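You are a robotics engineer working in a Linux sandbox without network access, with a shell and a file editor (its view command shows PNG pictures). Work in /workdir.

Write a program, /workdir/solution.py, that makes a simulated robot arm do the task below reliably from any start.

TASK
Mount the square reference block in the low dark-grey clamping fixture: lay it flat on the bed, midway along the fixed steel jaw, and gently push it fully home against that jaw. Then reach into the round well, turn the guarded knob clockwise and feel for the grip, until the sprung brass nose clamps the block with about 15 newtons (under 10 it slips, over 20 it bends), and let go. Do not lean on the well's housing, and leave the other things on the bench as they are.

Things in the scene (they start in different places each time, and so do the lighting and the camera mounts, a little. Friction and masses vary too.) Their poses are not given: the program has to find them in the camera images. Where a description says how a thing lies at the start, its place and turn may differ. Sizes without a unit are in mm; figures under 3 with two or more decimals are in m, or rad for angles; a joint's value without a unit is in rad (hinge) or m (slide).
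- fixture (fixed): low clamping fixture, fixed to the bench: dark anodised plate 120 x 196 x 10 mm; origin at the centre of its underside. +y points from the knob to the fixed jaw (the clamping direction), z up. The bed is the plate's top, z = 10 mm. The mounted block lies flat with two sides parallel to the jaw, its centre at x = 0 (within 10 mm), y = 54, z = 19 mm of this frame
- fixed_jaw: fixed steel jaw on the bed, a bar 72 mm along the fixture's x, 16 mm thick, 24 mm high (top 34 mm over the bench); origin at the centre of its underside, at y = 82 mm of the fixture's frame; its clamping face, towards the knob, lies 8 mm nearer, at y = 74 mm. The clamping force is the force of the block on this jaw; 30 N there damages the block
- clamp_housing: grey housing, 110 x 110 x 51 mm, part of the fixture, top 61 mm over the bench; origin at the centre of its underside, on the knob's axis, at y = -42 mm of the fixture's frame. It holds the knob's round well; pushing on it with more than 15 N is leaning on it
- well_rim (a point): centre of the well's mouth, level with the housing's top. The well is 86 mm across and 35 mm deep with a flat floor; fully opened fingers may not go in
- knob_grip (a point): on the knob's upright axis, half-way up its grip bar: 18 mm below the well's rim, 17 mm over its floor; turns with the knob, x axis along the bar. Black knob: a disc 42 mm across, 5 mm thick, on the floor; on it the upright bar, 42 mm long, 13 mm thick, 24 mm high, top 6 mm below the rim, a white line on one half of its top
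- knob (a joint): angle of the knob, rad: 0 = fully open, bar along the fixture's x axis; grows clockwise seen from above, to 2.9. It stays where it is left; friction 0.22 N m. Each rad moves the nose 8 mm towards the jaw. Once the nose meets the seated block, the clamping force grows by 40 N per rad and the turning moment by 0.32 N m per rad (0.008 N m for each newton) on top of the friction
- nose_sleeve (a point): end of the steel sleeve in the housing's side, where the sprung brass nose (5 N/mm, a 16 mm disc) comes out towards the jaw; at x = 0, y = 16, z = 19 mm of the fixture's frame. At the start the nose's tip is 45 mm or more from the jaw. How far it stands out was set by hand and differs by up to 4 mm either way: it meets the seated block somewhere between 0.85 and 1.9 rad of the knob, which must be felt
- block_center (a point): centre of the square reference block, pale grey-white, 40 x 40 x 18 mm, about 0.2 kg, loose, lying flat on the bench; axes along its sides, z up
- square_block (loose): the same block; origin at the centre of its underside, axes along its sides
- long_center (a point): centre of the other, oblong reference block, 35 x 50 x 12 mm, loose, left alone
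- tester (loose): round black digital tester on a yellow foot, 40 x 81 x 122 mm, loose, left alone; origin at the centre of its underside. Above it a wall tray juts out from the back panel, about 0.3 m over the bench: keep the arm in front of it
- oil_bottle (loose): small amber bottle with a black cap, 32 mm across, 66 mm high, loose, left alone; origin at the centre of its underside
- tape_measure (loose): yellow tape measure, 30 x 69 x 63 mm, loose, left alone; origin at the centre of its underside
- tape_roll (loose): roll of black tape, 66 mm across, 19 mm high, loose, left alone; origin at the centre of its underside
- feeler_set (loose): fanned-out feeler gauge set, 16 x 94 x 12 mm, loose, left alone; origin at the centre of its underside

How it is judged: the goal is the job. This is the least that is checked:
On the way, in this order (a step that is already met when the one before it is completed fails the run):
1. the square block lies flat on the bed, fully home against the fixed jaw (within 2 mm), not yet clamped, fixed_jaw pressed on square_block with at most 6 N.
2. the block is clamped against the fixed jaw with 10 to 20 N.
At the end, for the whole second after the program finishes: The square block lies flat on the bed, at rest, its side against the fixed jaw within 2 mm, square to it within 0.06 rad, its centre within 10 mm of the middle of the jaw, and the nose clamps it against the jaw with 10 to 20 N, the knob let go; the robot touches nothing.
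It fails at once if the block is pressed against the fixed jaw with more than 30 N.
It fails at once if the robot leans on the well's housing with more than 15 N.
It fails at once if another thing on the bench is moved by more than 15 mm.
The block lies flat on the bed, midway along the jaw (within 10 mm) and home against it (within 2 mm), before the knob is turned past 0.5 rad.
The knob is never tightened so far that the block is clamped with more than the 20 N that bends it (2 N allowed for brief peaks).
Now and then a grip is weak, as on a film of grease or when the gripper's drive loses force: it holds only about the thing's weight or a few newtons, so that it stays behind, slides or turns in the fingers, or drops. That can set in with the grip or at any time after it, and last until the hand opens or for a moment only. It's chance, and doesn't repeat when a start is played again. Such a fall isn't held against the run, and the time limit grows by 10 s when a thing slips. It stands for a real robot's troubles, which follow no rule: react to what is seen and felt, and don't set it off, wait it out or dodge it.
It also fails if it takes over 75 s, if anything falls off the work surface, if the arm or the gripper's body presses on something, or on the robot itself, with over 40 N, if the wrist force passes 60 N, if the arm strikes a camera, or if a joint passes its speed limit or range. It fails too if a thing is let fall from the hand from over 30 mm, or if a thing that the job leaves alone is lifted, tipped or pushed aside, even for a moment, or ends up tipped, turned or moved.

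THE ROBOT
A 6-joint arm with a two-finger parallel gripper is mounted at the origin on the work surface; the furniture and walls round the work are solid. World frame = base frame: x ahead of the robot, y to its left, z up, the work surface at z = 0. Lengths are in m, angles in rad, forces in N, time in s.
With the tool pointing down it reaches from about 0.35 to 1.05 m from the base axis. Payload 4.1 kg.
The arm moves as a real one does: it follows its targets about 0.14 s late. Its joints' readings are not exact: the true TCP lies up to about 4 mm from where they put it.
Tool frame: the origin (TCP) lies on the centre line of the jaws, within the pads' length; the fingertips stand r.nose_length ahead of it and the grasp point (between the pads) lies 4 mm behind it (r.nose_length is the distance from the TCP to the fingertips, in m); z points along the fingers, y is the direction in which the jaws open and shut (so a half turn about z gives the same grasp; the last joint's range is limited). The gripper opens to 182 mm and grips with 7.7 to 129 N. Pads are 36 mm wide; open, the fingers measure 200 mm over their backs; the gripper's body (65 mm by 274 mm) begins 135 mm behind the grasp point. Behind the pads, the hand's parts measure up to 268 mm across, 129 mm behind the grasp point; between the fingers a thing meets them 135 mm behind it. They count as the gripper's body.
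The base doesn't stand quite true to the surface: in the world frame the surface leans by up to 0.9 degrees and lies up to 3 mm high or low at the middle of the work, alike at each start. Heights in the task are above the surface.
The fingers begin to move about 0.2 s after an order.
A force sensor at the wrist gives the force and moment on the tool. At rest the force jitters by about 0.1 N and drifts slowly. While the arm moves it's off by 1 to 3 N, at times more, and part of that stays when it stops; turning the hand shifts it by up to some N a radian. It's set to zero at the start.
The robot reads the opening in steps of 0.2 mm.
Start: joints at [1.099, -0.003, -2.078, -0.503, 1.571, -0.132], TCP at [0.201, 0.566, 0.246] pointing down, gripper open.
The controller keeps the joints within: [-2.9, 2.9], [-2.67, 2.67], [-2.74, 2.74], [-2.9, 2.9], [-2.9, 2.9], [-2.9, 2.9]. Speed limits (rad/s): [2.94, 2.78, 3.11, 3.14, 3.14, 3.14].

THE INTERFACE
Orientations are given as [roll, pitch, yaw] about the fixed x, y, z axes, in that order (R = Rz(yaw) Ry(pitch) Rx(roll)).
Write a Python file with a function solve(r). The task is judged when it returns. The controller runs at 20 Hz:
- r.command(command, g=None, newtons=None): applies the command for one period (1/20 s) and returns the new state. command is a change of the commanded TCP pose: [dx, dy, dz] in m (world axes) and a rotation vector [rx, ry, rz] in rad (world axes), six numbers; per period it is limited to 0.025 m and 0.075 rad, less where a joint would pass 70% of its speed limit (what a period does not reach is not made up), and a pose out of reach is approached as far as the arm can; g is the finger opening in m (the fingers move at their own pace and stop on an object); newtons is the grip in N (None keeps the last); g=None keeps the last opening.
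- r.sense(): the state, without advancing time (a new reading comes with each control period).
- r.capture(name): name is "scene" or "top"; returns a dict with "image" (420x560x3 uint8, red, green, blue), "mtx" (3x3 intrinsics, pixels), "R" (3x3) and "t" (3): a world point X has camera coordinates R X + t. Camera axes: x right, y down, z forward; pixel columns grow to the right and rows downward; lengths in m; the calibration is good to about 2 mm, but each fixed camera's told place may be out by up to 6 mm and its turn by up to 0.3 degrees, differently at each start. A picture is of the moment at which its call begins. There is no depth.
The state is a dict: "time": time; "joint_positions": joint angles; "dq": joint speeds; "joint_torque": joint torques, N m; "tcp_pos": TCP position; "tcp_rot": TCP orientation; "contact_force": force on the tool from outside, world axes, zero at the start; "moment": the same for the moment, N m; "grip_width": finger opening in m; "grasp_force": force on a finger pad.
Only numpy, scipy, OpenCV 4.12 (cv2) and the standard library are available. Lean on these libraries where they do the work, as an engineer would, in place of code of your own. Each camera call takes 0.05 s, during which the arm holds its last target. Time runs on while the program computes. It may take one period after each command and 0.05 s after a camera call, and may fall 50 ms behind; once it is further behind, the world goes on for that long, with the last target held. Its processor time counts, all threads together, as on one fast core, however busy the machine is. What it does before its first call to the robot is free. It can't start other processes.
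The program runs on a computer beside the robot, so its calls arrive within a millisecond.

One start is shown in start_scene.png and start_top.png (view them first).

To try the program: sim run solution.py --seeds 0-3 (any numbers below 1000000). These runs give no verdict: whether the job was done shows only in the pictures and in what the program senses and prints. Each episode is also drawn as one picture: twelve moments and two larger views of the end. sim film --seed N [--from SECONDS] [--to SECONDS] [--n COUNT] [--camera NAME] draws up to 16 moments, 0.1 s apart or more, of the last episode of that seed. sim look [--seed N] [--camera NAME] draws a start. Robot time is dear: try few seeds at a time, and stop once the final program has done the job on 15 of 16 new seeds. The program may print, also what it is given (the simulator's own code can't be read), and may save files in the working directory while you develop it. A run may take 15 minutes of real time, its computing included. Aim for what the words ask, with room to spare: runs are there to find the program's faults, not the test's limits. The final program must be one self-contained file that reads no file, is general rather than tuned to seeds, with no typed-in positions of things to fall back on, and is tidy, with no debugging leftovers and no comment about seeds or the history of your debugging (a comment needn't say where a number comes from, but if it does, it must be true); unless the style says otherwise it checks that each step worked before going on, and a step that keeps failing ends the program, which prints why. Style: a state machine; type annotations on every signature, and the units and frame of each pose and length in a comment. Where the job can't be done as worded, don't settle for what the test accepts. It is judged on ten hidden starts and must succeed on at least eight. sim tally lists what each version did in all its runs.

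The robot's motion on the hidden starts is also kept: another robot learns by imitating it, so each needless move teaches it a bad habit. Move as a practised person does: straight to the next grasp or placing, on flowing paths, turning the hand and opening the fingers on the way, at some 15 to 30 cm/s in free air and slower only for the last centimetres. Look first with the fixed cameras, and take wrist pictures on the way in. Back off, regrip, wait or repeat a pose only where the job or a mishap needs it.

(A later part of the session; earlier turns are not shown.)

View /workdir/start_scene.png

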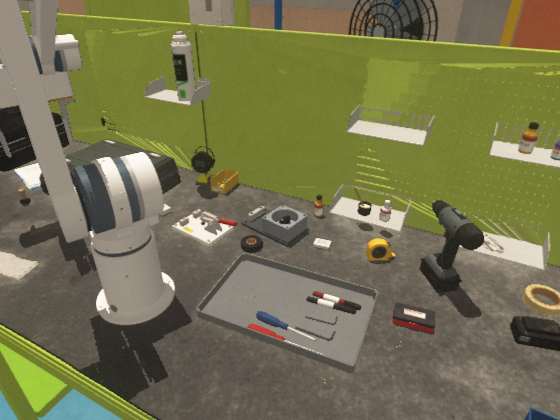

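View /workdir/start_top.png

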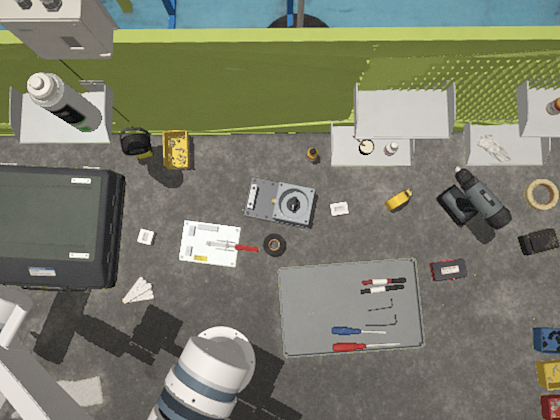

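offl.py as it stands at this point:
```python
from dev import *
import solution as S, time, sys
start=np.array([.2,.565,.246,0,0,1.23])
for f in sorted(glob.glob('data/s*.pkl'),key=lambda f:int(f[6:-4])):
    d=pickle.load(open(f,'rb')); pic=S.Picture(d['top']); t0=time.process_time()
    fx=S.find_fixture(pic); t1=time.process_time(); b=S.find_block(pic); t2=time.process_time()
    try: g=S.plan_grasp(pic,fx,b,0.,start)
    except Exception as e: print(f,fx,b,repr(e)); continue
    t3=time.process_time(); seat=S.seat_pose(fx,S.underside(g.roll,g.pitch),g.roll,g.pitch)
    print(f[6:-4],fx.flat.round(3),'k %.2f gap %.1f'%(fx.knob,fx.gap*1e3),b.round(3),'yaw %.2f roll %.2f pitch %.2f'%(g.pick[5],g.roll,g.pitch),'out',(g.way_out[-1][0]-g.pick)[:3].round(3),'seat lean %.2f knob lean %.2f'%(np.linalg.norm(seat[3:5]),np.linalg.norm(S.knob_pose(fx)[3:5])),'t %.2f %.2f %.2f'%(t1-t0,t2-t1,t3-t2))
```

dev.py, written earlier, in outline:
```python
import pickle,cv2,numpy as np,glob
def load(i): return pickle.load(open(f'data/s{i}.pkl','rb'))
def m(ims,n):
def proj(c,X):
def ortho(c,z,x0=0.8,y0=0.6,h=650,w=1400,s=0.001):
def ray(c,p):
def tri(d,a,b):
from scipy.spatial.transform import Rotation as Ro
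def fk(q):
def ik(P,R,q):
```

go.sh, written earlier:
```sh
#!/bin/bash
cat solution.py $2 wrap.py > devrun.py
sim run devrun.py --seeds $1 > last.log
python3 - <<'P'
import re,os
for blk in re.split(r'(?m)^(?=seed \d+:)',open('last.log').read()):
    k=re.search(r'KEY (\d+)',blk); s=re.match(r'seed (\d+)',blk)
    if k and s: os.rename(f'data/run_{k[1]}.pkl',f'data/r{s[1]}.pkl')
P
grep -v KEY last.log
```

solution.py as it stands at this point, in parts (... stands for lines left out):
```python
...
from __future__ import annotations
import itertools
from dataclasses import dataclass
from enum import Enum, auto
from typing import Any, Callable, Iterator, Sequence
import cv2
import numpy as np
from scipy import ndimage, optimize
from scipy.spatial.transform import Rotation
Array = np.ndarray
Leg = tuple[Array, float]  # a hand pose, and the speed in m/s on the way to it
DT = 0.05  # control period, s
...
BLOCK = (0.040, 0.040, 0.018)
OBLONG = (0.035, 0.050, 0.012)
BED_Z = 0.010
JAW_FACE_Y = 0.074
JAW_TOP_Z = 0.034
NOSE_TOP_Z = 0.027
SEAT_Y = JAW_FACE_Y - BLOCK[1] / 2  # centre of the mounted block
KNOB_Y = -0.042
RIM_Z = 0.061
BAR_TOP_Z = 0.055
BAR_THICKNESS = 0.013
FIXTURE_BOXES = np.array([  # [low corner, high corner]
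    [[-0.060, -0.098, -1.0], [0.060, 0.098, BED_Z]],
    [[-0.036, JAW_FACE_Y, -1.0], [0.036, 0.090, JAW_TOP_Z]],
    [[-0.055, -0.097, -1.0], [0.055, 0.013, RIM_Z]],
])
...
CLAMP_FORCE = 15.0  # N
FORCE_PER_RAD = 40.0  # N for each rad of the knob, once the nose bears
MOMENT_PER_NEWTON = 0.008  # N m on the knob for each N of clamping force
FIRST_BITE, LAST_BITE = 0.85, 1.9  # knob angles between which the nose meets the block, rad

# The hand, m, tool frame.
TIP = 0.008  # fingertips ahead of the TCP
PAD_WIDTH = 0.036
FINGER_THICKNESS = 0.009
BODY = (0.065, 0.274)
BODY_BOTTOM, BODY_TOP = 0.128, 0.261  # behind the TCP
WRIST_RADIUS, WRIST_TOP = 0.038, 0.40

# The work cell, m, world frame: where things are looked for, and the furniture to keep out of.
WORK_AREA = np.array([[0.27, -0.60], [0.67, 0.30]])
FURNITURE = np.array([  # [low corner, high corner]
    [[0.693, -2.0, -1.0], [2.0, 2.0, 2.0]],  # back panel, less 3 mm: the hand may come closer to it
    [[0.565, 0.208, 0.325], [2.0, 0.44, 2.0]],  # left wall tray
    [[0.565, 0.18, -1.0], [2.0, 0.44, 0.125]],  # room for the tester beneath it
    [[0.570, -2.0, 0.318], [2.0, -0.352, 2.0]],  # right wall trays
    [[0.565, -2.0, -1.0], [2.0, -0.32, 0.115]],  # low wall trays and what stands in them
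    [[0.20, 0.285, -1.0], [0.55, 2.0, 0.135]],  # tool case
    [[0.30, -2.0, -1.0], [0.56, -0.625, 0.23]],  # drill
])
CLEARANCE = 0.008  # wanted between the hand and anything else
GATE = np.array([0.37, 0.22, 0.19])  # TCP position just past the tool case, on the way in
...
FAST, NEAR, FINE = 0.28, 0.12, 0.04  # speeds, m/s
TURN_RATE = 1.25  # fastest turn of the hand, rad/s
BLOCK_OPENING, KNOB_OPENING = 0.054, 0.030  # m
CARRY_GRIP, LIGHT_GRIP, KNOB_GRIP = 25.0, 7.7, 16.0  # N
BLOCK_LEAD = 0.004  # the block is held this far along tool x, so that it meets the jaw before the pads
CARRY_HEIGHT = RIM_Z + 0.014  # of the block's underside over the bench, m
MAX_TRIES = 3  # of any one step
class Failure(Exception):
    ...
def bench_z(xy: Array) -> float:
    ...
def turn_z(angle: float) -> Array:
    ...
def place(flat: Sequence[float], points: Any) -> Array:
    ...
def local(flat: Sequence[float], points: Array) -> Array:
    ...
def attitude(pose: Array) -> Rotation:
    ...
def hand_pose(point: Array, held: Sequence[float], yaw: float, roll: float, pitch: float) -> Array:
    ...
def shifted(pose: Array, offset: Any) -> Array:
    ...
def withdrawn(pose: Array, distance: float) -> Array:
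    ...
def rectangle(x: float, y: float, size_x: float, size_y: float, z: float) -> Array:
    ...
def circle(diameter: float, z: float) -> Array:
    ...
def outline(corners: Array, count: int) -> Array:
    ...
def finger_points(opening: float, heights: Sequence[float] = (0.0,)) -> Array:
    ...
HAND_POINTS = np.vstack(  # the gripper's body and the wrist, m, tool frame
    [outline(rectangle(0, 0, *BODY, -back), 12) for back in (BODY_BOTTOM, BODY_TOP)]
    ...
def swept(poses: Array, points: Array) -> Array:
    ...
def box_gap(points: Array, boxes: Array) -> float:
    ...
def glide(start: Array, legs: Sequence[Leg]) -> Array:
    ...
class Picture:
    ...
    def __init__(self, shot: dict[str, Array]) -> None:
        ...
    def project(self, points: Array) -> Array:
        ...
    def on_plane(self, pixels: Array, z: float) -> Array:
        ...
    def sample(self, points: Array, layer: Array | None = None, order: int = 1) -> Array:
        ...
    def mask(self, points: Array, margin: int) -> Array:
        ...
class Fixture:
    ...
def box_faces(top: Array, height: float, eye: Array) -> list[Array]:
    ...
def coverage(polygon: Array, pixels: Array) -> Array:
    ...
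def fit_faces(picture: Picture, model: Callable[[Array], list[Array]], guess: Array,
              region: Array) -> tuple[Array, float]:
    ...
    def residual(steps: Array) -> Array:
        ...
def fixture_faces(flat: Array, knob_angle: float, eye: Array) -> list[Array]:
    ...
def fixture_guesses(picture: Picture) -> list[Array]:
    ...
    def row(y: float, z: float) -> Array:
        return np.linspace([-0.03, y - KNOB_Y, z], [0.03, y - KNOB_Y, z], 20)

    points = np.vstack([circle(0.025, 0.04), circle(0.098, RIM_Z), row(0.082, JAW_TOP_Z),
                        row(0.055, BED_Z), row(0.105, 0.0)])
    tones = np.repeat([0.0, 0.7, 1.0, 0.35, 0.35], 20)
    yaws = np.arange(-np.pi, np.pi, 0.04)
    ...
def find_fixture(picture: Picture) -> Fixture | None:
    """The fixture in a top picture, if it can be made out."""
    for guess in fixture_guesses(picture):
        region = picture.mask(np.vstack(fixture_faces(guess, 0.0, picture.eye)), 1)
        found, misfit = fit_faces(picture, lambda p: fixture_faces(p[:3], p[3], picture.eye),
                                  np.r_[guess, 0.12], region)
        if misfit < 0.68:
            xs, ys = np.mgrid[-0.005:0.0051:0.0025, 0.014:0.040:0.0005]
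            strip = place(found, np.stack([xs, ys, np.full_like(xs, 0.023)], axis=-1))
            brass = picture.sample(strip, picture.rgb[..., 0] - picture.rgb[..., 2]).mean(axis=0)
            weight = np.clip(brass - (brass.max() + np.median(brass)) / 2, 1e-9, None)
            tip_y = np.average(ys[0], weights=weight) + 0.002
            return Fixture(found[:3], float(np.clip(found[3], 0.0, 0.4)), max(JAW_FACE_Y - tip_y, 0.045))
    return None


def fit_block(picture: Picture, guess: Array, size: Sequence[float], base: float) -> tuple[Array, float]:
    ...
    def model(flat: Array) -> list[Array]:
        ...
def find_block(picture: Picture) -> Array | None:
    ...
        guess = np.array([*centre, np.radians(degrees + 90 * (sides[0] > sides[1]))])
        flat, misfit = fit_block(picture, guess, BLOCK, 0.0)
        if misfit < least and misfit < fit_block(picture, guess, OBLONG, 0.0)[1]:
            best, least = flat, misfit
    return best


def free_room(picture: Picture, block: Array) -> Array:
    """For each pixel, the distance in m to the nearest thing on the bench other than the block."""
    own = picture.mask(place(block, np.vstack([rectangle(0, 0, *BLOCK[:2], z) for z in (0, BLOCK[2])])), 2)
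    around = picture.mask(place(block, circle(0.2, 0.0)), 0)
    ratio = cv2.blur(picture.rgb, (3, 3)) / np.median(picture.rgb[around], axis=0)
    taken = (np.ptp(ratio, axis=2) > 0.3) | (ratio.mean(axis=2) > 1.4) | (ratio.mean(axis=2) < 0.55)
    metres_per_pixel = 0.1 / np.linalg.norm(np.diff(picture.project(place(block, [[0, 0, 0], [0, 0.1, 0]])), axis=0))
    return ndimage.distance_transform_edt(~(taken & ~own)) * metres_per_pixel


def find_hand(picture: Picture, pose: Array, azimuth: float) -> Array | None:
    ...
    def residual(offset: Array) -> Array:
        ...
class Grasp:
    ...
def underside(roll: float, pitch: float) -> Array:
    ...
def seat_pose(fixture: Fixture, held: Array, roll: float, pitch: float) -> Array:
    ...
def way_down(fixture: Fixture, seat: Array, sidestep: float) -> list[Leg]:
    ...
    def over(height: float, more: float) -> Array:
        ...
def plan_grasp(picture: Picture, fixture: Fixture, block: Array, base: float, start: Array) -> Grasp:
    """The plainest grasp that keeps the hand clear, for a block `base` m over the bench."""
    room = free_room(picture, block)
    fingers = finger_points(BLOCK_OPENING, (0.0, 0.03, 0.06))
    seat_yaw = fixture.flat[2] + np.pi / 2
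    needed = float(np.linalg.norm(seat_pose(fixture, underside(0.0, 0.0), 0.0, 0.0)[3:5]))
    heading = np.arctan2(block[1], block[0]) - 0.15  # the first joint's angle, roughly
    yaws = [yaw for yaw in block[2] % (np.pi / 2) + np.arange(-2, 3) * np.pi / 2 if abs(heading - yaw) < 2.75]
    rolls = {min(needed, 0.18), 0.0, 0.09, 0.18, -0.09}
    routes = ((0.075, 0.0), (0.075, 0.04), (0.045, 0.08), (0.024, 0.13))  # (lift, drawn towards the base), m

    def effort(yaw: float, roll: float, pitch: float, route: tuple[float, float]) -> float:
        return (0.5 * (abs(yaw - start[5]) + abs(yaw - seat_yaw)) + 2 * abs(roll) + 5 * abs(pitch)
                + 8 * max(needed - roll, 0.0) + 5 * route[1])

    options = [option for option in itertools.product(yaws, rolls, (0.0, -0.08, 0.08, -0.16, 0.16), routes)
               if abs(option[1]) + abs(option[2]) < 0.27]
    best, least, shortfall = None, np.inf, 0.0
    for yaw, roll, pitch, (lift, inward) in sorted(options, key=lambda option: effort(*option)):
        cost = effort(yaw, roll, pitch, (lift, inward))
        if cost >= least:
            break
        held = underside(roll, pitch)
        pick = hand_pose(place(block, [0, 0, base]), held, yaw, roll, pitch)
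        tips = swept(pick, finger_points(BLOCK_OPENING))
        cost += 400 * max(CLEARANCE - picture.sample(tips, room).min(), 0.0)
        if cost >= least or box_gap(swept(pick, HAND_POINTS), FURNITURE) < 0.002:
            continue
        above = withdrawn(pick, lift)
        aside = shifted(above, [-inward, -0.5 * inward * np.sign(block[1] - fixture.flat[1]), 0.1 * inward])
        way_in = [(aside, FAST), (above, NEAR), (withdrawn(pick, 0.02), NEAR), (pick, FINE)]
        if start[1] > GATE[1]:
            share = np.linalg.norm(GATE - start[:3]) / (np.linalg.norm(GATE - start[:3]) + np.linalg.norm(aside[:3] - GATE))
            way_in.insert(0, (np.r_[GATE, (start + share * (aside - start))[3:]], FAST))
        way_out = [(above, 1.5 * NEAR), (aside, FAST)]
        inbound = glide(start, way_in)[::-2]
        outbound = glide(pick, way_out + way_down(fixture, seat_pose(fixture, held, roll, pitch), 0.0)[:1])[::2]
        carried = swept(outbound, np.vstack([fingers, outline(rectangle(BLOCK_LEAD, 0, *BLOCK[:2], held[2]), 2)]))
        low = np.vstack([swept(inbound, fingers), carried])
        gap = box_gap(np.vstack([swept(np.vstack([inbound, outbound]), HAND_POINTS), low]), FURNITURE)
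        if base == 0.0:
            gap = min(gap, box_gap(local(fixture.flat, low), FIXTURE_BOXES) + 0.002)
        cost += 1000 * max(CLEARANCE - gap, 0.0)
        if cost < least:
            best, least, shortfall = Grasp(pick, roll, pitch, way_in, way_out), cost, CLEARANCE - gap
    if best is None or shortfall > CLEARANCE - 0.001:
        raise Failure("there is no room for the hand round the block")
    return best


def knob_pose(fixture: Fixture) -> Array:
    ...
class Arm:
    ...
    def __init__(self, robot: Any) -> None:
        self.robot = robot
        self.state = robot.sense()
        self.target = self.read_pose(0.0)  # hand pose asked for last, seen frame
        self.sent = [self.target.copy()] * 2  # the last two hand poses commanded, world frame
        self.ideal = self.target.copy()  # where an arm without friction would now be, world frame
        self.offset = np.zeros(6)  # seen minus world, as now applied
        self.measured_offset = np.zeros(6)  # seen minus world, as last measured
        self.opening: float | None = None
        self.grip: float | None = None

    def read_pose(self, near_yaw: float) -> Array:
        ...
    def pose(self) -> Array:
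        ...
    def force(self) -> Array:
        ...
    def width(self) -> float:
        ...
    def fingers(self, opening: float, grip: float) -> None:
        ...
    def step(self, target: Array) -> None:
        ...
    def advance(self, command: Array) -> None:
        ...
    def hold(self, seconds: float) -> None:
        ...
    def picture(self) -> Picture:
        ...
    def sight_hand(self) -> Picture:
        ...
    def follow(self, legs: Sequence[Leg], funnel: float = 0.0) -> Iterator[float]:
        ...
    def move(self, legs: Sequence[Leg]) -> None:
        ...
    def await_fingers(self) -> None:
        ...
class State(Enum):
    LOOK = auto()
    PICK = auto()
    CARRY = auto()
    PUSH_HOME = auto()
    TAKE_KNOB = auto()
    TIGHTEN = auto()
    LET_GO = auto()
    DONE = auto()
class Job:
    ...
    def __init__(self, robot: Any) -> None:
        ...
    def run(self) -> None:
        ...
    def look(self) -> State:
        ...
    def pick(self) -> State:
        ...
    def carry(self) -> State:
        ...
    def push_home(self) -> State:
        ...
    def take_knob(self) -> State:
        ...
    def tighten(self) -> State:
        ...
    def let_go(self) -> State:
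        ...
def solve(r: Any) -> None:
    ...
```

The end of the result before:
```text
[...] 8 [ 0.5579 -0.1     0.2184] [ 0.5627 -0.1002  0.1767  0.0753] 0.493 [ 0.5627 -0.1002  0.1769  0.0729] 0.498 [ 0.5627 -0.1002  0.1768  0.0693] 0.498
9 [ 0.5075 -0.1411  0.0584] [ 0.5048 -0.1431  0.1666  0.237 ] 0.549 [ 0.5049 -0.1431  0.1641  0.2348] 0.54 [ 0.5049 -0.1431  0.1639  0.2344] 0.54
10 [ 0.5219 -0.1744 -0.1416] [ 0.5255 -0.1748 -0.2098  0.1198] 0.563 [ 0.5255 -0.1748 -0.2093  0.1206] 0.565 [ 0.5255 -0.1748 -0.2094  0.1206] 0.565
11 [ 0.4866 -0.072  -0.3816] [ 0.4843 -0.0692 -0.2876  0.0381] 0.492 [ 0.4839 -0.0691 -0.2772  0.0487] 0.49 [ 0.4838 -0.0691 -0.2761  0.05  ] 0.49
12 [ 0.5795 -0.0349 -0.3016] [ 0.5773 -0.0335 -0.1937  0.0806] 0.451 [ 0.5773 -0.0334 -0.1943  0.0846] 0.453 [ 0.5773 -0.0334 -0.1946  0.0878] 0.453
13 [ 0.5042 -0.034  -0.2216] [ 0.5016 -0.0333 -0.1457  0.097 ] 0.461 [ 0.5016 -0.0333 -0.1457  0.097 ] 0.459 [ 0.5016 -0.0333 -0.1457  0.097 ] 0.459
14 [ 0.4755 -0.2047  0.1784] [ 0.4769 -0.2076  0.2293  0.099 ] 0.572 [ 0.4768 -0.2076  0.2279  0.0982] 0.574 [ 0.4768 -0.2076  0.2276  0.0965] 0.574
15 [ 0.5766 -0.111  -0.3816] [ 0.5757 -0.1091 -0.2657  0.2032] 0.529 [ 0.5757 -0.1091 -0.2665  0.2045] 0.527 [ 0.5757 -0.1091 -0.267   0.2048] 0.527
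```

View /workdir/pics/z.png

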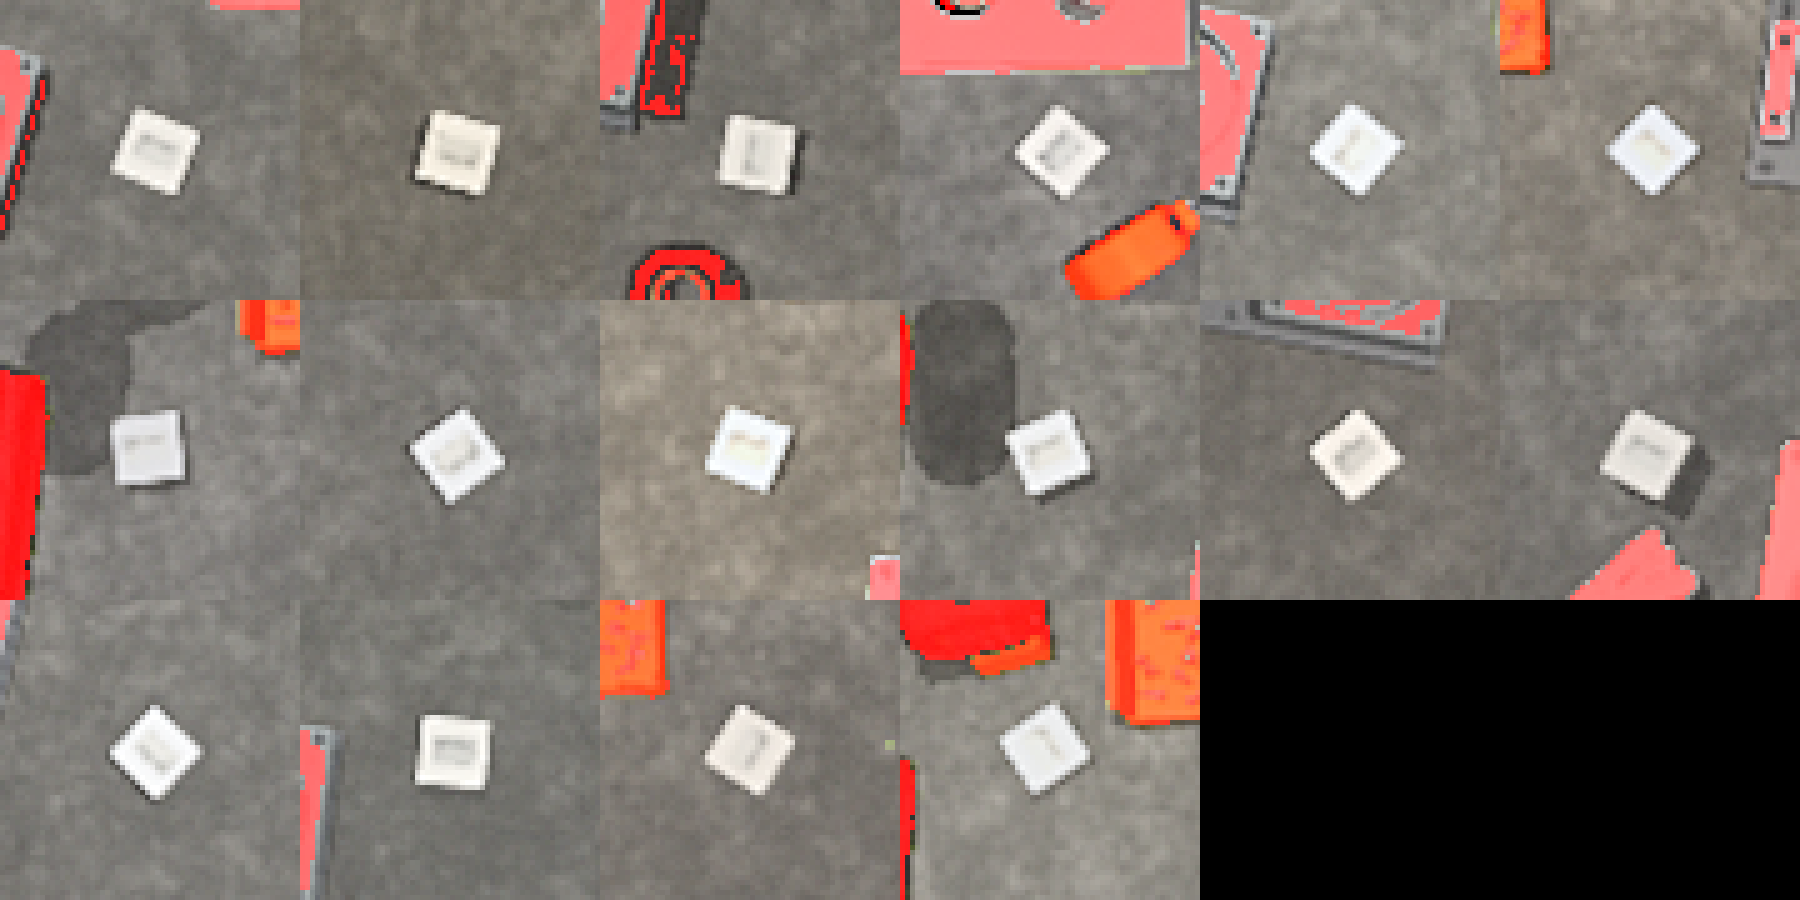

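```bash
cd /workdir; export OMP_NUM_THREADS=1 OPENBLAS_NUM_THREADS=1; python3 - <<'E'
s=open('solution.py').read()
def rep(a,b):
    global s
    assert s.count(a)==1,a
    s=s.replace(a,b)
rep("[[0.565, 0.18, -1.0], [2.0, 0.44, 0.125]],  # room for the tester beneath it","[[0.575, 0.18, 0.095], [2.0, 0.44, 0.124]],  # headroom for the tester beneath it")
rep('''        region = picture.mask(np.vstack(fixture_faces(guess, 0.0, picture.eye)), 1)
        found, misfit = fit_faces(picture, lambda p: fixture_faces(p[:3], p[3], picture.eye),
                                  np.r_[guess, 0.12], region)
''','''        found = np.r_[guess, 0.12]
        for _ in range(2):
            region = picture.mask(np.vstack(fixture_faces(found[:3], 0.0, picture.eye)), 1)
            found, misfit = fit_faces(picture, lambda p: fixture_faces(p[:3], p[3], picture.eye), found, region)
''')
rep('''        return np.linspace([-0.03, y - KNOB_Y, z], [0.03, y - KNOB_Y, z], 20)

    points = np.vstack([circle(0.025, 0.04), circle(0.098, RIM_Z), row(0.082, JAW_TOP_Z),
                        row(0.055, BED_Z), row(0.105, 0.0)])
    tones = np.repeat([0.0, 0.7, 1.0, 0.35, 0.35], 20)
''','''        return np.linspace([-0.033, y - KNOB_Y, z], [0.033, y - KNOB_Y, z], 20)

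    points = np.vstack([circle(0.025, 0.04), circle(0.098, RIM_Z), row(0.077, JAW_TOP_Z), row(0.087, JAW_TOP_Z),
                        row(0.055, BED_Z), row(0.105, 0.0)])
    tones = np.repeat([0.0, 0.7, 1.0, 1.0, 0.35, 0.35], 20)
''')
rep('''def free_room(picture: Picture, block: Array) -> Array:
    """For each pixel, the distance in m to the nearest thing on the bench other than the block."""''','''def free_room(picture: Picture, block: Array) -> tuple[Array, Array]:
    """For each pixel, the distance in m to the nearest other thing, and to the nearest tall one.

    The tall things near the work are the coloured ones: tape measure, bottle, bin, tester.
    """''')
rep('''    taken = (np.ptp(ratio, axis=2) > 0.3) | (ratio.mean(axis=2) > 1.4) | (ratio.mean(axis=2) < 0.55)
    metres_per_pixel = 0.1 / np.linalg.norm(np.diff(picture.project(place(block, [[0, 0, 0], [0, 0.1, 0]])), axis=0))
    return ndimage.distance_transform_edt(~(taken & ~own)) * metres_per_pixel
''','''    coloured = np.ptp(ratio, axis=2) > 0.35
    taken = (coloured | (ratio.mean(axis=2) > 1.4) | (ratio.mean(axis=2) < 0.55)) & ~own
    tall = ndimage.binary_opening(coloured, np.ones((4, 4)))
    scale = 0.1 / np.linalg.norm(np.diff(picture.project(place(block, [[0, 0, 0], [0, 0.1, 0]])), axis=0))
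    return ndimage.distance_transform_edt(~taken) * scale, ndimage.distance_transform_edt(~tall) * scale
''')
rep("room = free_room(picture, block)","room, tall_room = free_room(picture, block)")
rep('''    routes = ((0.075, 0.0), (0.075, 0.04), (0.045, 0.08), (0.024, 0.13))  # (lift, drawn towards the base), m
''','''    # Lift along the fingers, then an offset towards the base, towards the fixture and up, m.
    routes = ((0.075, 0.0, 0.0, 0.0), (0.03, 0.05, 0.0, 0.045), (0.03, 0.07, 0.04, 0.03), (0.022, 0.12, 0.06, 0.012))
''')
rep("route: tuple[float, float]","route: Sequence[float]")
rep('''    for yaw, roll, pitch, (lift, inward) in sorted(options, key=lambda option: effort(*option)):
        cost = effort(yaw, roll, pitch, (lift, inward))''','''    for yaw, roll, pitch, route in sorted(options, key=lambda option: effort(*option)):
        cost = effort(yaw, roll, pitch, route)''')
rep("withdrawn(pick, lift)","withdrawn(pick, route[0])")
rep("[-inward, -0.5 * inward * np.sign(block[1] - fixture.flat[1]), 0.1 * inward]","[-route[1], route[2] * np.sign(fixture.flat[1] - block[1]), route[3]]")
rep('''        cost += 1000 * max(CLEARANCE - gap, 0.0)
''','''        cost += 1000 * max(CLEARANCE - gap, 0.0)
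        cost += 200 * max(CLEARANCE - picture.sample(low[low[:, 2] < 0.072], tall_room).min(initial=1.0), 0.0)
''')
rep("self.offset = np.zeros(6)  # seen minus world, as now applied","self.offset = np.zeros(6)  # seen minus world, as now applied")
rep("        self.measured_offset = np.zeros(6)  # seen minus world, as last measured","        self.measured_offset = np.r_[np.zeros(5), YAW_ERROR]  # seen minus world, as last measured")
rep("WRIST_RADIUS, WRIST_TOP = 0.038, 0.40\n","WRIST_RADIUS, WRIST_TOP = 0.038, 0.40\nYAW_ERROR = -0.013  # the hand's true yaw less its reading, rad\n")
open('solution.py','w').write(s)
E
python3 offl.py; ./go.sh 0,12
```

```text
0 [ 0.511 -0.121 -0.295] k 0.04 gap 48.6 [ 0.486 -0.296  1.186] yaw 1.19 roll 0.18 pitch 0.00 out [-0.012  0.005  0.074] seat lean 0.18 knob lean 0.00 t 0.34 0.17 0.21
1 [ 0.545 -0.121  0.266] k 0.15 gap 51.8 [ 0.391 -0.374  1.271] yaw 1.27 roll 0.00 pitch 0.00 out [0.    0.    0.075] seat lean 0.00 knob lean 0.09 t 0.37 0.24 0.12
2 [ 0.543 -0.091 -0.241] k 0.16 gap 50.2 [ 0.444 -0.245  2.925] yaw 1.35 roll 0.08 pitch 0.00 out [-0.006  0.001  0.075] seat lean 0.08 knob lean 0.00 t 0.26 0.32 0.10
3 [ 0.569 -0.05   0.057] k 0.17 gap 48.1 [ 0.521 -0.492  2.407] yaw 0.84 roll 0.00 pitch 0.08 out [-0.121  0.059  0.034] seat lean 0.16 knob lean 0.20 t 0.23 0.13 1.78
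4 [ 0.544 -0.088 -0.255] k 0.14 gap 45.7 [ 0.503 -0.239  0.853] yaw 0.85 roll 0.09 pitch 0.00 out [-0.005  0.004  0.075] seat lean 0.09 knob lean 0.00 t 0.30 0.13 0.12
5 [ 0.544 -0.125 -0.13 ] k 0.19 gap 45.9 [0.517 0.035 2.354] yaw 0.78 roll 0.05 pitch 0.00 out [-0.003  0.003  0.075] seat lean 0.05 knob lean 0.00 t 0.26 0.17 0.16
6 [ 0.533 -0.09  -0.073] k 0.20 gap 47.1 [0.503 0.226 1.732] yaw 1.73 roll 0.00 pitch 0.00 out [-0.12  -0.06   0.034] seat lean 0.00 knob lean 0.00 t 0.42 0.20 0.25
7 [ 0.553 -0.102 -0.159] k 0.10 gap 50.3 [ 0.378 -0.325  0.6  ] yaw 0.60 roll 0.11 pitch 0.00 out [-0.005  0.007  0.075] seat lean 0.11 knob lean 0.02 t 0.34 0.18 0.18
8 [ 0.563 -0.1    0.177] k 0.07 gap 48.1 [0.474 0.182 2.754] yaw 1.18 roll 0.07 pitch 0.00 out [-0.005  0.002  0.075] seat lean 0.07 knob lean 0.19 t 0.30 0.12 0.13
9 [ 0.505 -0.143  0.164] k 0.22 gap 46.0 [0.47  0.204 0.418] yaw 0.42 roll 0.00 pitch 0.00 out [0.    0.    0.075] seat lean 0.00 knob lean 0.00 t 0.21 0.18 0.22
10 [ 0.525 -0.175 -0.21 ] k 0.13 gap 47.3 [ 0.396 -0.207  0.656] yaw 0.66 roll 0.00 pitch 0.00 out [0.    0.    0.075] seat lean 0.00 knob lean 0.00 t 0.21 0.18 0.13
11 [ 0.484 -0.069 -0.276] k 0.05 gap 52.9 [0.392 0.189 1.105] yaw 2.68 roll 0.00 pitch 0.00 out [0.    0.    0.075] seat lean 0.00 knob lean 0.00 t 0.48 0.15 0.14
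12 [ 0.577 -0.033 -0.195] k 0.06 gap 50.9 [ 0.502 -0.217  0.826] yaw 0.83 roll 0.18 pitch 0.00 out [-0.01   0.009  0.074] seat lean 0.27 knob lean 0.18 t 0.28 0.19 0.13
13 [ 0.502 -0.033 -0.145] k 0.10 gap 47.6 [ 0.533 -0.204  1.452] yaw 1.45 roll 0.00 pitch 0.00 out [0.    0.    0.075] seat lean 0.00 knob lean 0.00 t 0.19 0.13 0.10
14 [ 0.477 -0.208  0.227] k 0.10 gap 50.4 [0.529 0.056 2.566] yaw 1.00 roll 0.00 pitch 0.00 out [0.    0.    0.075] seat lean 0.00 knob lean 0.00 t 0.21 0.13 0.10
15 [ 0.576 -0.109 -0.268] k 0.18 gap 52.9 [0.55  0.218 0.596] yaw 0.60 roll -0.09 pitch 0.16 out [-0.122 -0.064  0.034] seat lean 0.30 knob lean 0.15 t 0.23 0.18 0.80
seed 0: ran (19.89 s, 0.29 s of it while the program computed)
  peaks (forces smoothed over 0.04 s; joint_speed as a share of its limit): {'wrist_N': 9.7, 'joint_speed': 0.36}
  printed:
    LOOK 0.0
    Fixture(flat=array([ 0.5107, -0.1215, -0.2949]), knob=0.03540464611920454, gap=np.float64(0.048636799649403956)) [ 0.4856 -0.2964  1.1859] [ 0.4811 -0.2989  0.015  -0.0676 -0.1668  1.1859] 0.18 0.0
    PICK 0.05
    sight 3.94 [ 0.0023 -0.0018 -0.0046] [ 0.0023 -0.0018 -0.0176]
    sight 4.29 [-0.0002 -0.0002 -0.0001] [ 0.0021 -0.002  -0.0178]
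    waited 0
    pick err [ 0.0007  0.0011  0.0003  0.0017 -0.0014  0.0013] 0.040425
    seat [ 0.5225 -0.0714  0.0261 -0.0523 -0.1722  1.2759]
    CARRY 5.49
    sight 7.14 [ 0.0022 -0.0012 -0.0004] [ 0.0043 -0.0032 -0.0181]
    waited 0
    bed at [-0.4621 -3.4982  0.0422 -0.6155 -1.1879  1.2079] [-1.3349  0.2461  4.9147] 0.040656
    PUSH_HOME 9.09
    jaw at -1.0647796356044144 [ 2.6217 -6.3088  1.3021] 0.040656
    TAKE_KNOB 10.29
    sight 12.49 [-0.0013  0.0004 -0.0023] [ 0.0029 -0.0028 -0.0205]
    waited 1
    knob [ 0.4985 -0.1617  0.0482  0.      0.     -0.3303] [-1.453  -0.1342 -0.6557  1.1036  1.196  -2.5785] [ 8.5527  3.7372 -3.1524] 0.012936
    TIGHTEN 13.69
    LET_GO 17.39
    waited 0
seed 12: ran (20.74 s, 0.14 s of it while the program computed)
  peaks (forces smoothed over 0.04 s; joint_speed as a share of its limit): {'wrist_N': 39.71, 'joint_speed': 0.35}
  printed:
    LOOK 0.0
    Fixture(flat=array([ 0.5773, -0.0334, -0.1952]), knob=0.06102360376514155, gap=np.float64(0.05094344327692013)) [ 0.5018 -0.2168  0.8261] [ 0.4967 -0.2176  0.0153 -0.122  -0.1324  0.8261] 0.18 0.0
    PICK 0.05
    sight 3.49 [-0.0017 -0.0001 -0.0038] [-0.0017 -0.0001 -0.0168]
    sight 3.84 [ 0.0003  0.0007 -0.0084] [-0.0013  0.0006 -0.0252]
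    waited 0
    pick err [ 0.0003  0.0002  0.0005  0.0005 -0.0012  0.    ] 0.040194
    seat [ 0.5823  0.0169  0.028  -0.0524 -0.2649  1.3756]
    CARRY 5.09
    sight 6.79 [ 0.0018 -0.0012  0.0014] [ 0.0004 -0.0006 -0.0239]
    waited 0
    bed at [-0.5069 -3.8593 -0.1073  0.3458 -0.7645 -0.0402] [-0.5238  0.3709  3.7273] 0.040656
    PUSH_HOME 8.74
    jaw at 0.35450069218167823 [ 0.5742 -4.5401 -3.3226] 0.040656
    TAKE_KNOB 10.44
    sight 12.69 [-0.0009  0.0003  0.0029] [-0.0005 -0.0003 -0.021 ]
    waited 0
    knob [ 0.5689 -0.0747  0.0484 -0.     -0.18   -0.2562] [ 0.1256 -1.3965  0.7953 -1.0187 -1.4046 -2.6105] [-2.2907 -6.3232  0.3021] 0.013167
    TIGHTEN 13.84
    LET_GO 18.24
    waited 0
seed 0 drawn, picture: /workdir/pics/film_28_0.png
seed 12 drawn, picture: /workdir/pics/film_28_12.png
2 run
```

View /workdir/pics/film_28_12.png

```bash
cd /workdir; cat > pl.py <<'E'
from dev import *
import sys, solution as S
log,pics=pickle.load(open(f'data/r{sys.argv[1]}.pkl','rb')); a,b=float(sys.argv[2]),float(sys.argv[3])
L=[s for s in log if a<=s['time']<=b]; t=[s['time'] for s in L]
g=lambda k:np.array([s[k] for s in L])
P=g('tcp_pos'); T=g('target'); R=Ro.from_euler('xyz',g('tcp_rot')); z=R.apply([0,0,1])
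v=np.linalg.norm(np.gradient(P,t,axis=0),axis=1)
plot([('speed',v),('pos-target mm',(P-T[:,:3]).clip(-.008,.008)*1e3),('pos rel end mm',(P-P[-1]).clip(-.03,.03)*1e3),('F',g('contact_force')),('Mtool, Mz',np.c_[-(z*g('moment')).sum(1),g('moment')[:,2]]),('width',g('grip_width').clip(0,g('grip_width').min()+(.006 if len(sys.argv)>4 else 1))*1e3),('grasp',g('grasp_force'))],t,H=190,W=1500,fn='pics/z.png')
E
python3 pl.py 12 3 21 w
```

View /workdir/pics/z.png

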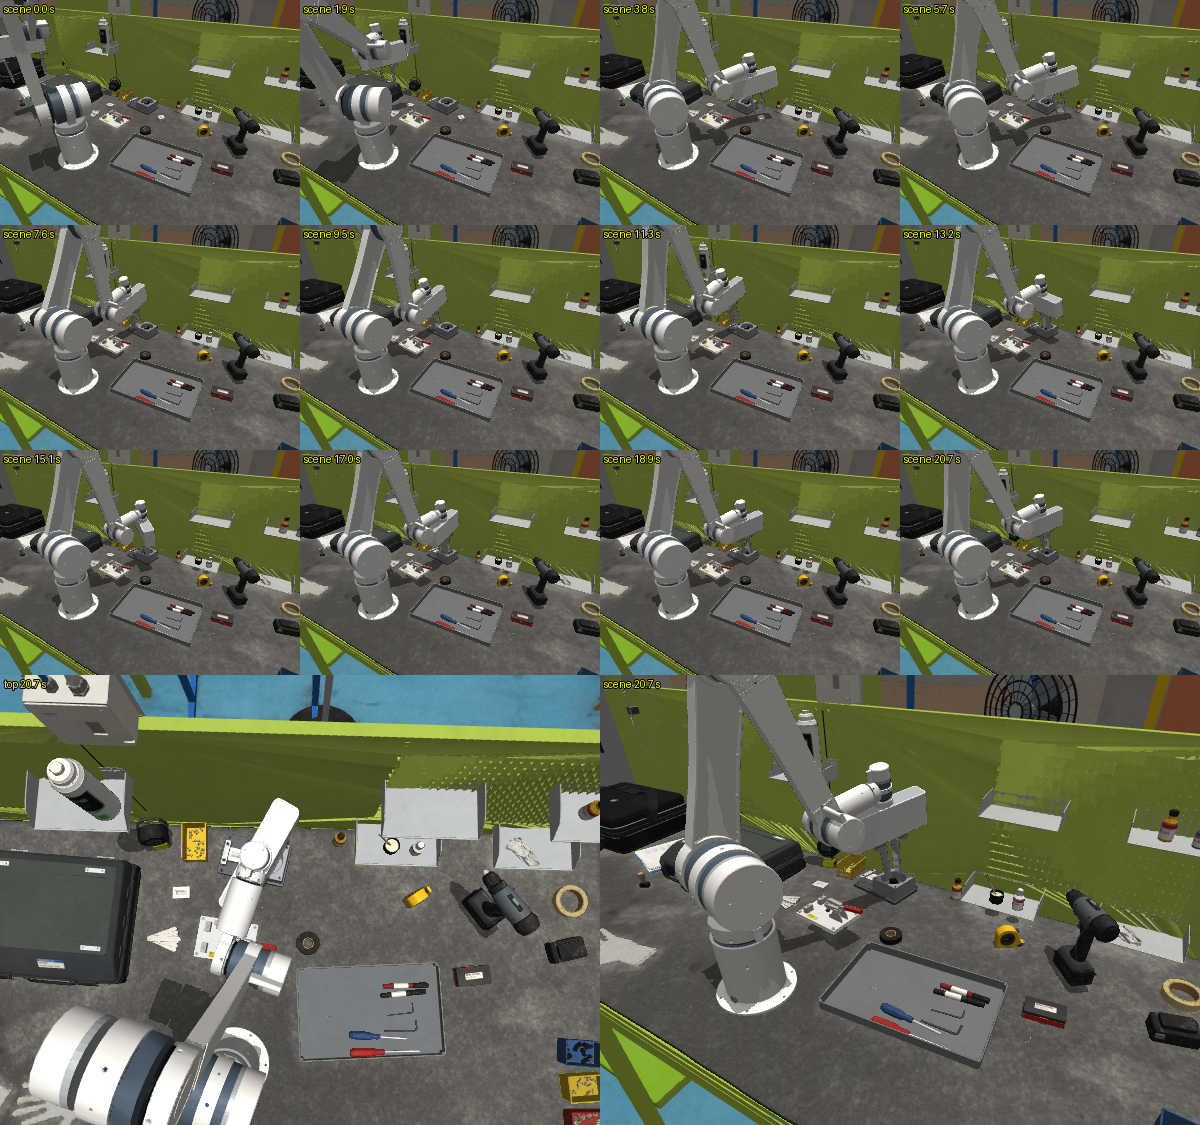

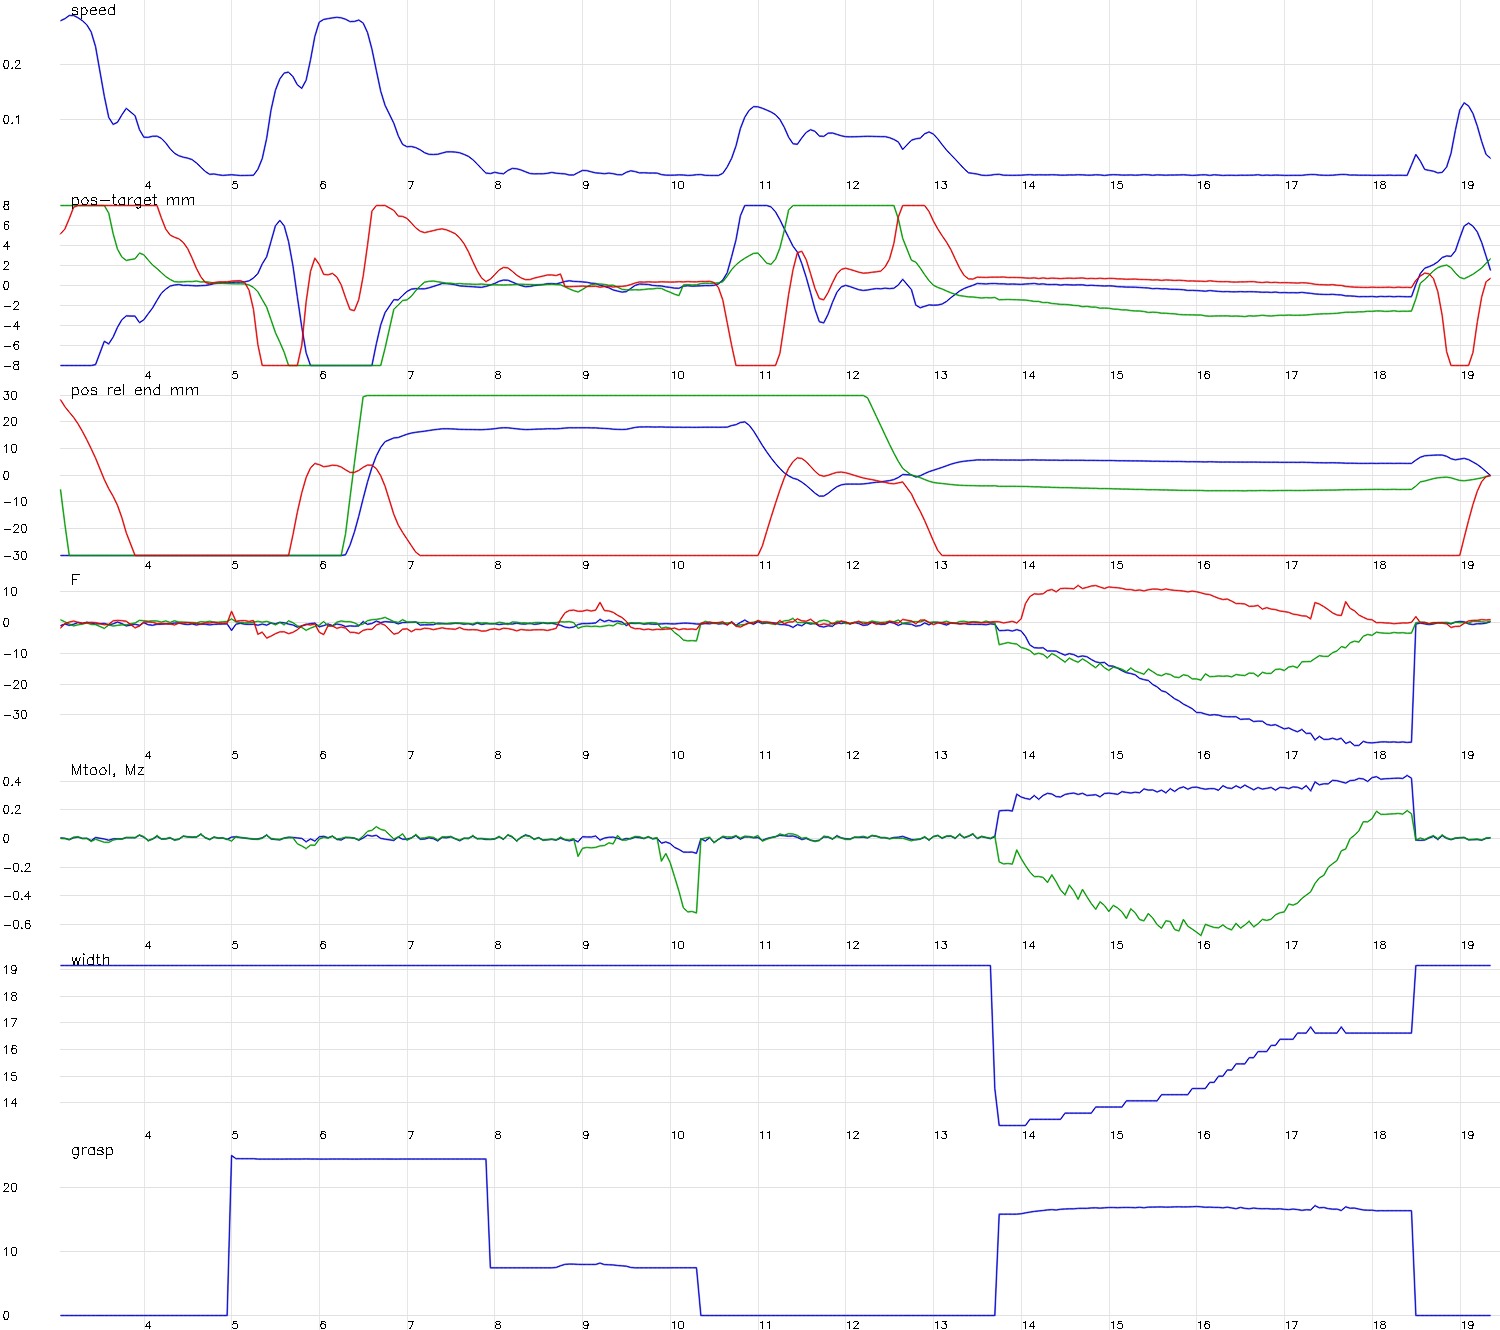

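```bash
cd /workdir; cat > kn.py <<'E'
from dev import *
import sys, solution as S
from scipy.optimize import least_squares
out=[]
for seed in sys.argv[1:]:
    log,pics=pickle.load(open(f'data/r{seed}.pkl','rb'))
    fx=S.find_fixture(S.Picture(pics[0]['top']))
    L=[s for s in log if s['grip_width']<.024 and s['grasp_force']>1 and s['tcp_pos'][2]>.04]
    g=lambda k:np.array([s[k] for s in L]); t=g('time'); P=g('tcp_pos'); R=Ro.from_euler('xyz',g('tcp_rot')); z=R.apply([0,0,1]); x=R.apply([1,0,0])
    th=fx.flat[2]-np.unwrap(np.arctan2(x[:,1],x[:,0]))+.015; F=g('contact_force'); M=g('moment')
    H=.285; arm=P-H*z-P[0]; Mv=M[:,2]+np.cross(arm,F)[:,2]
    mov=(np.gradient(th,t)>.15)&(th>th[0]+.1)
    best=None
    for k in np.arange(.7,2.2,.005):
        A=np.c_[np.ones(len(t)),F[:,:2]]; y=Mv-.32*np.maximum(th-k,0)
        c=np.linalg.lstsq(A[mov],y[mov],rcond=None)[0]; e=np.std((A@c-y)[mov])
        if best is None or e<best[0]: best=(e,k,c)
    e,k,c=best; print(seed,'rms %.4f knee %.3f end %.3f -> %.1f N'%(e,k,th.max(),40*(th.max()-k)),c,'gap->knee %.2f'%((fx.gap-.04)/.008+fx.knob),'maxF %.1f'%np.linalg.norm(F,axis=1).max())
    plot([(f'{seed} M: tool, vertical, corrected, model',np.c_[-(z*M).sum(1),Mv,Mv-F[:,:2]@c[1:],c[0]+.32*np.maximum(th-k,0)].clip(.1,.5)),('F',F),('dP, dTarget mm',np.c_[P-P[0],g('target')[:,:2]-P[0,:2]]*1e3),('w, 13+theta',np.c_[g('grip_width')*1e3,13+th])],t,H=230,W=620,fn='pics/t.png'); out.append(cv2.imread('pics/t.png'))
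cv2.imwrite('pics/z.png',m(out,min(3,len(out))))
E
python3 kn.py 0 12
```

View /workdir/pics/z.png

```text
0 rms 0.0091 knee 1.160 end 1.517 -> 14.3 N [0.2147 0.001  0.0001] gap->knee 1.12 maxF 9.9
12 rms 0.0168 knee 1.460 end 1.852 -> 15.7 N [ 0.2104 -0.0002 -0.0036] gap->knee 1.43 maxF 40.5
```

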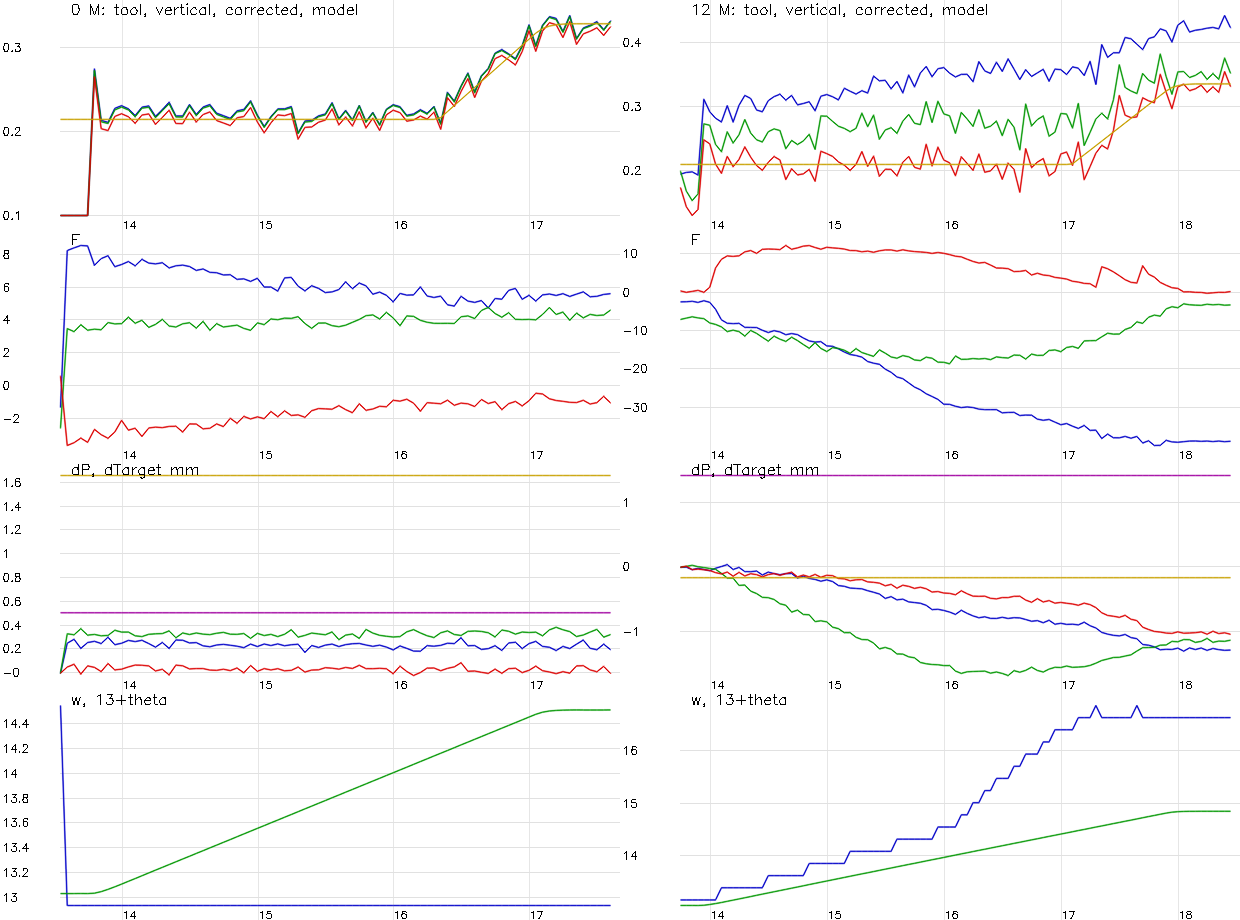

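```bash
cd /workdir; export OMP_NUM_THREADS=1 OPENBLAS_NUM_THREADS=1; python3 - <<'E'
from dev import *
import solution as S
acc=0
for i in range(16):
    pic=S.Picture(load(i)['top']); f=S.find_fixture(pic).flat
    if i==0: continue
    a,b=np.mgrid[-.07:.07:.00025,-.11:.11:.00025]
    acc=acc+np.vstack([pic.sample(S.place(f,np.stack([a,b,a*0+z],-1)),order=3) for z in(.034,.061)])
acc=(acc/15).astype(np.uint8)
for (x,y,o) in ((.024,.082,0),(-.024,.082,0),(.045,.003,560),(-.045,-.087,560)):
    r,c=int((x+.07)*4000)+o,int((y+.11)*4000); w=cv2.GaussianBlur(acc,(0,0),4)[r-20:r+20,c-20:c+20]; k=np.unravel_index(w.argmin(),w.shape); print(x+(k[0]-20)/4000,y+(k[1]-20)/4000)
cv2.imwrite('pics/z.png',acc)
log,pics=pickle.load(open('data/r0.pkl','rb'))
L=[s for s in log if 14<s['time']<17.3]; F=np.array([s['contact_force'] for s in L]).mean(0); M=np.array([s['moment'] for s in L]).mean(0); print(F,M,-M[1]/F[0],M[0]/F[1])
E
```

View /workdir/pics/z.png

```text
0.02425 0.082
-0.024 0.08225
0.04475 0.00275
-0.045 -0.087
[ 6.0793  3.9863 -1.5519] [ 1.3071 -1.5599  0.2397] 0.25659014675161707 0.32790117110500633
```

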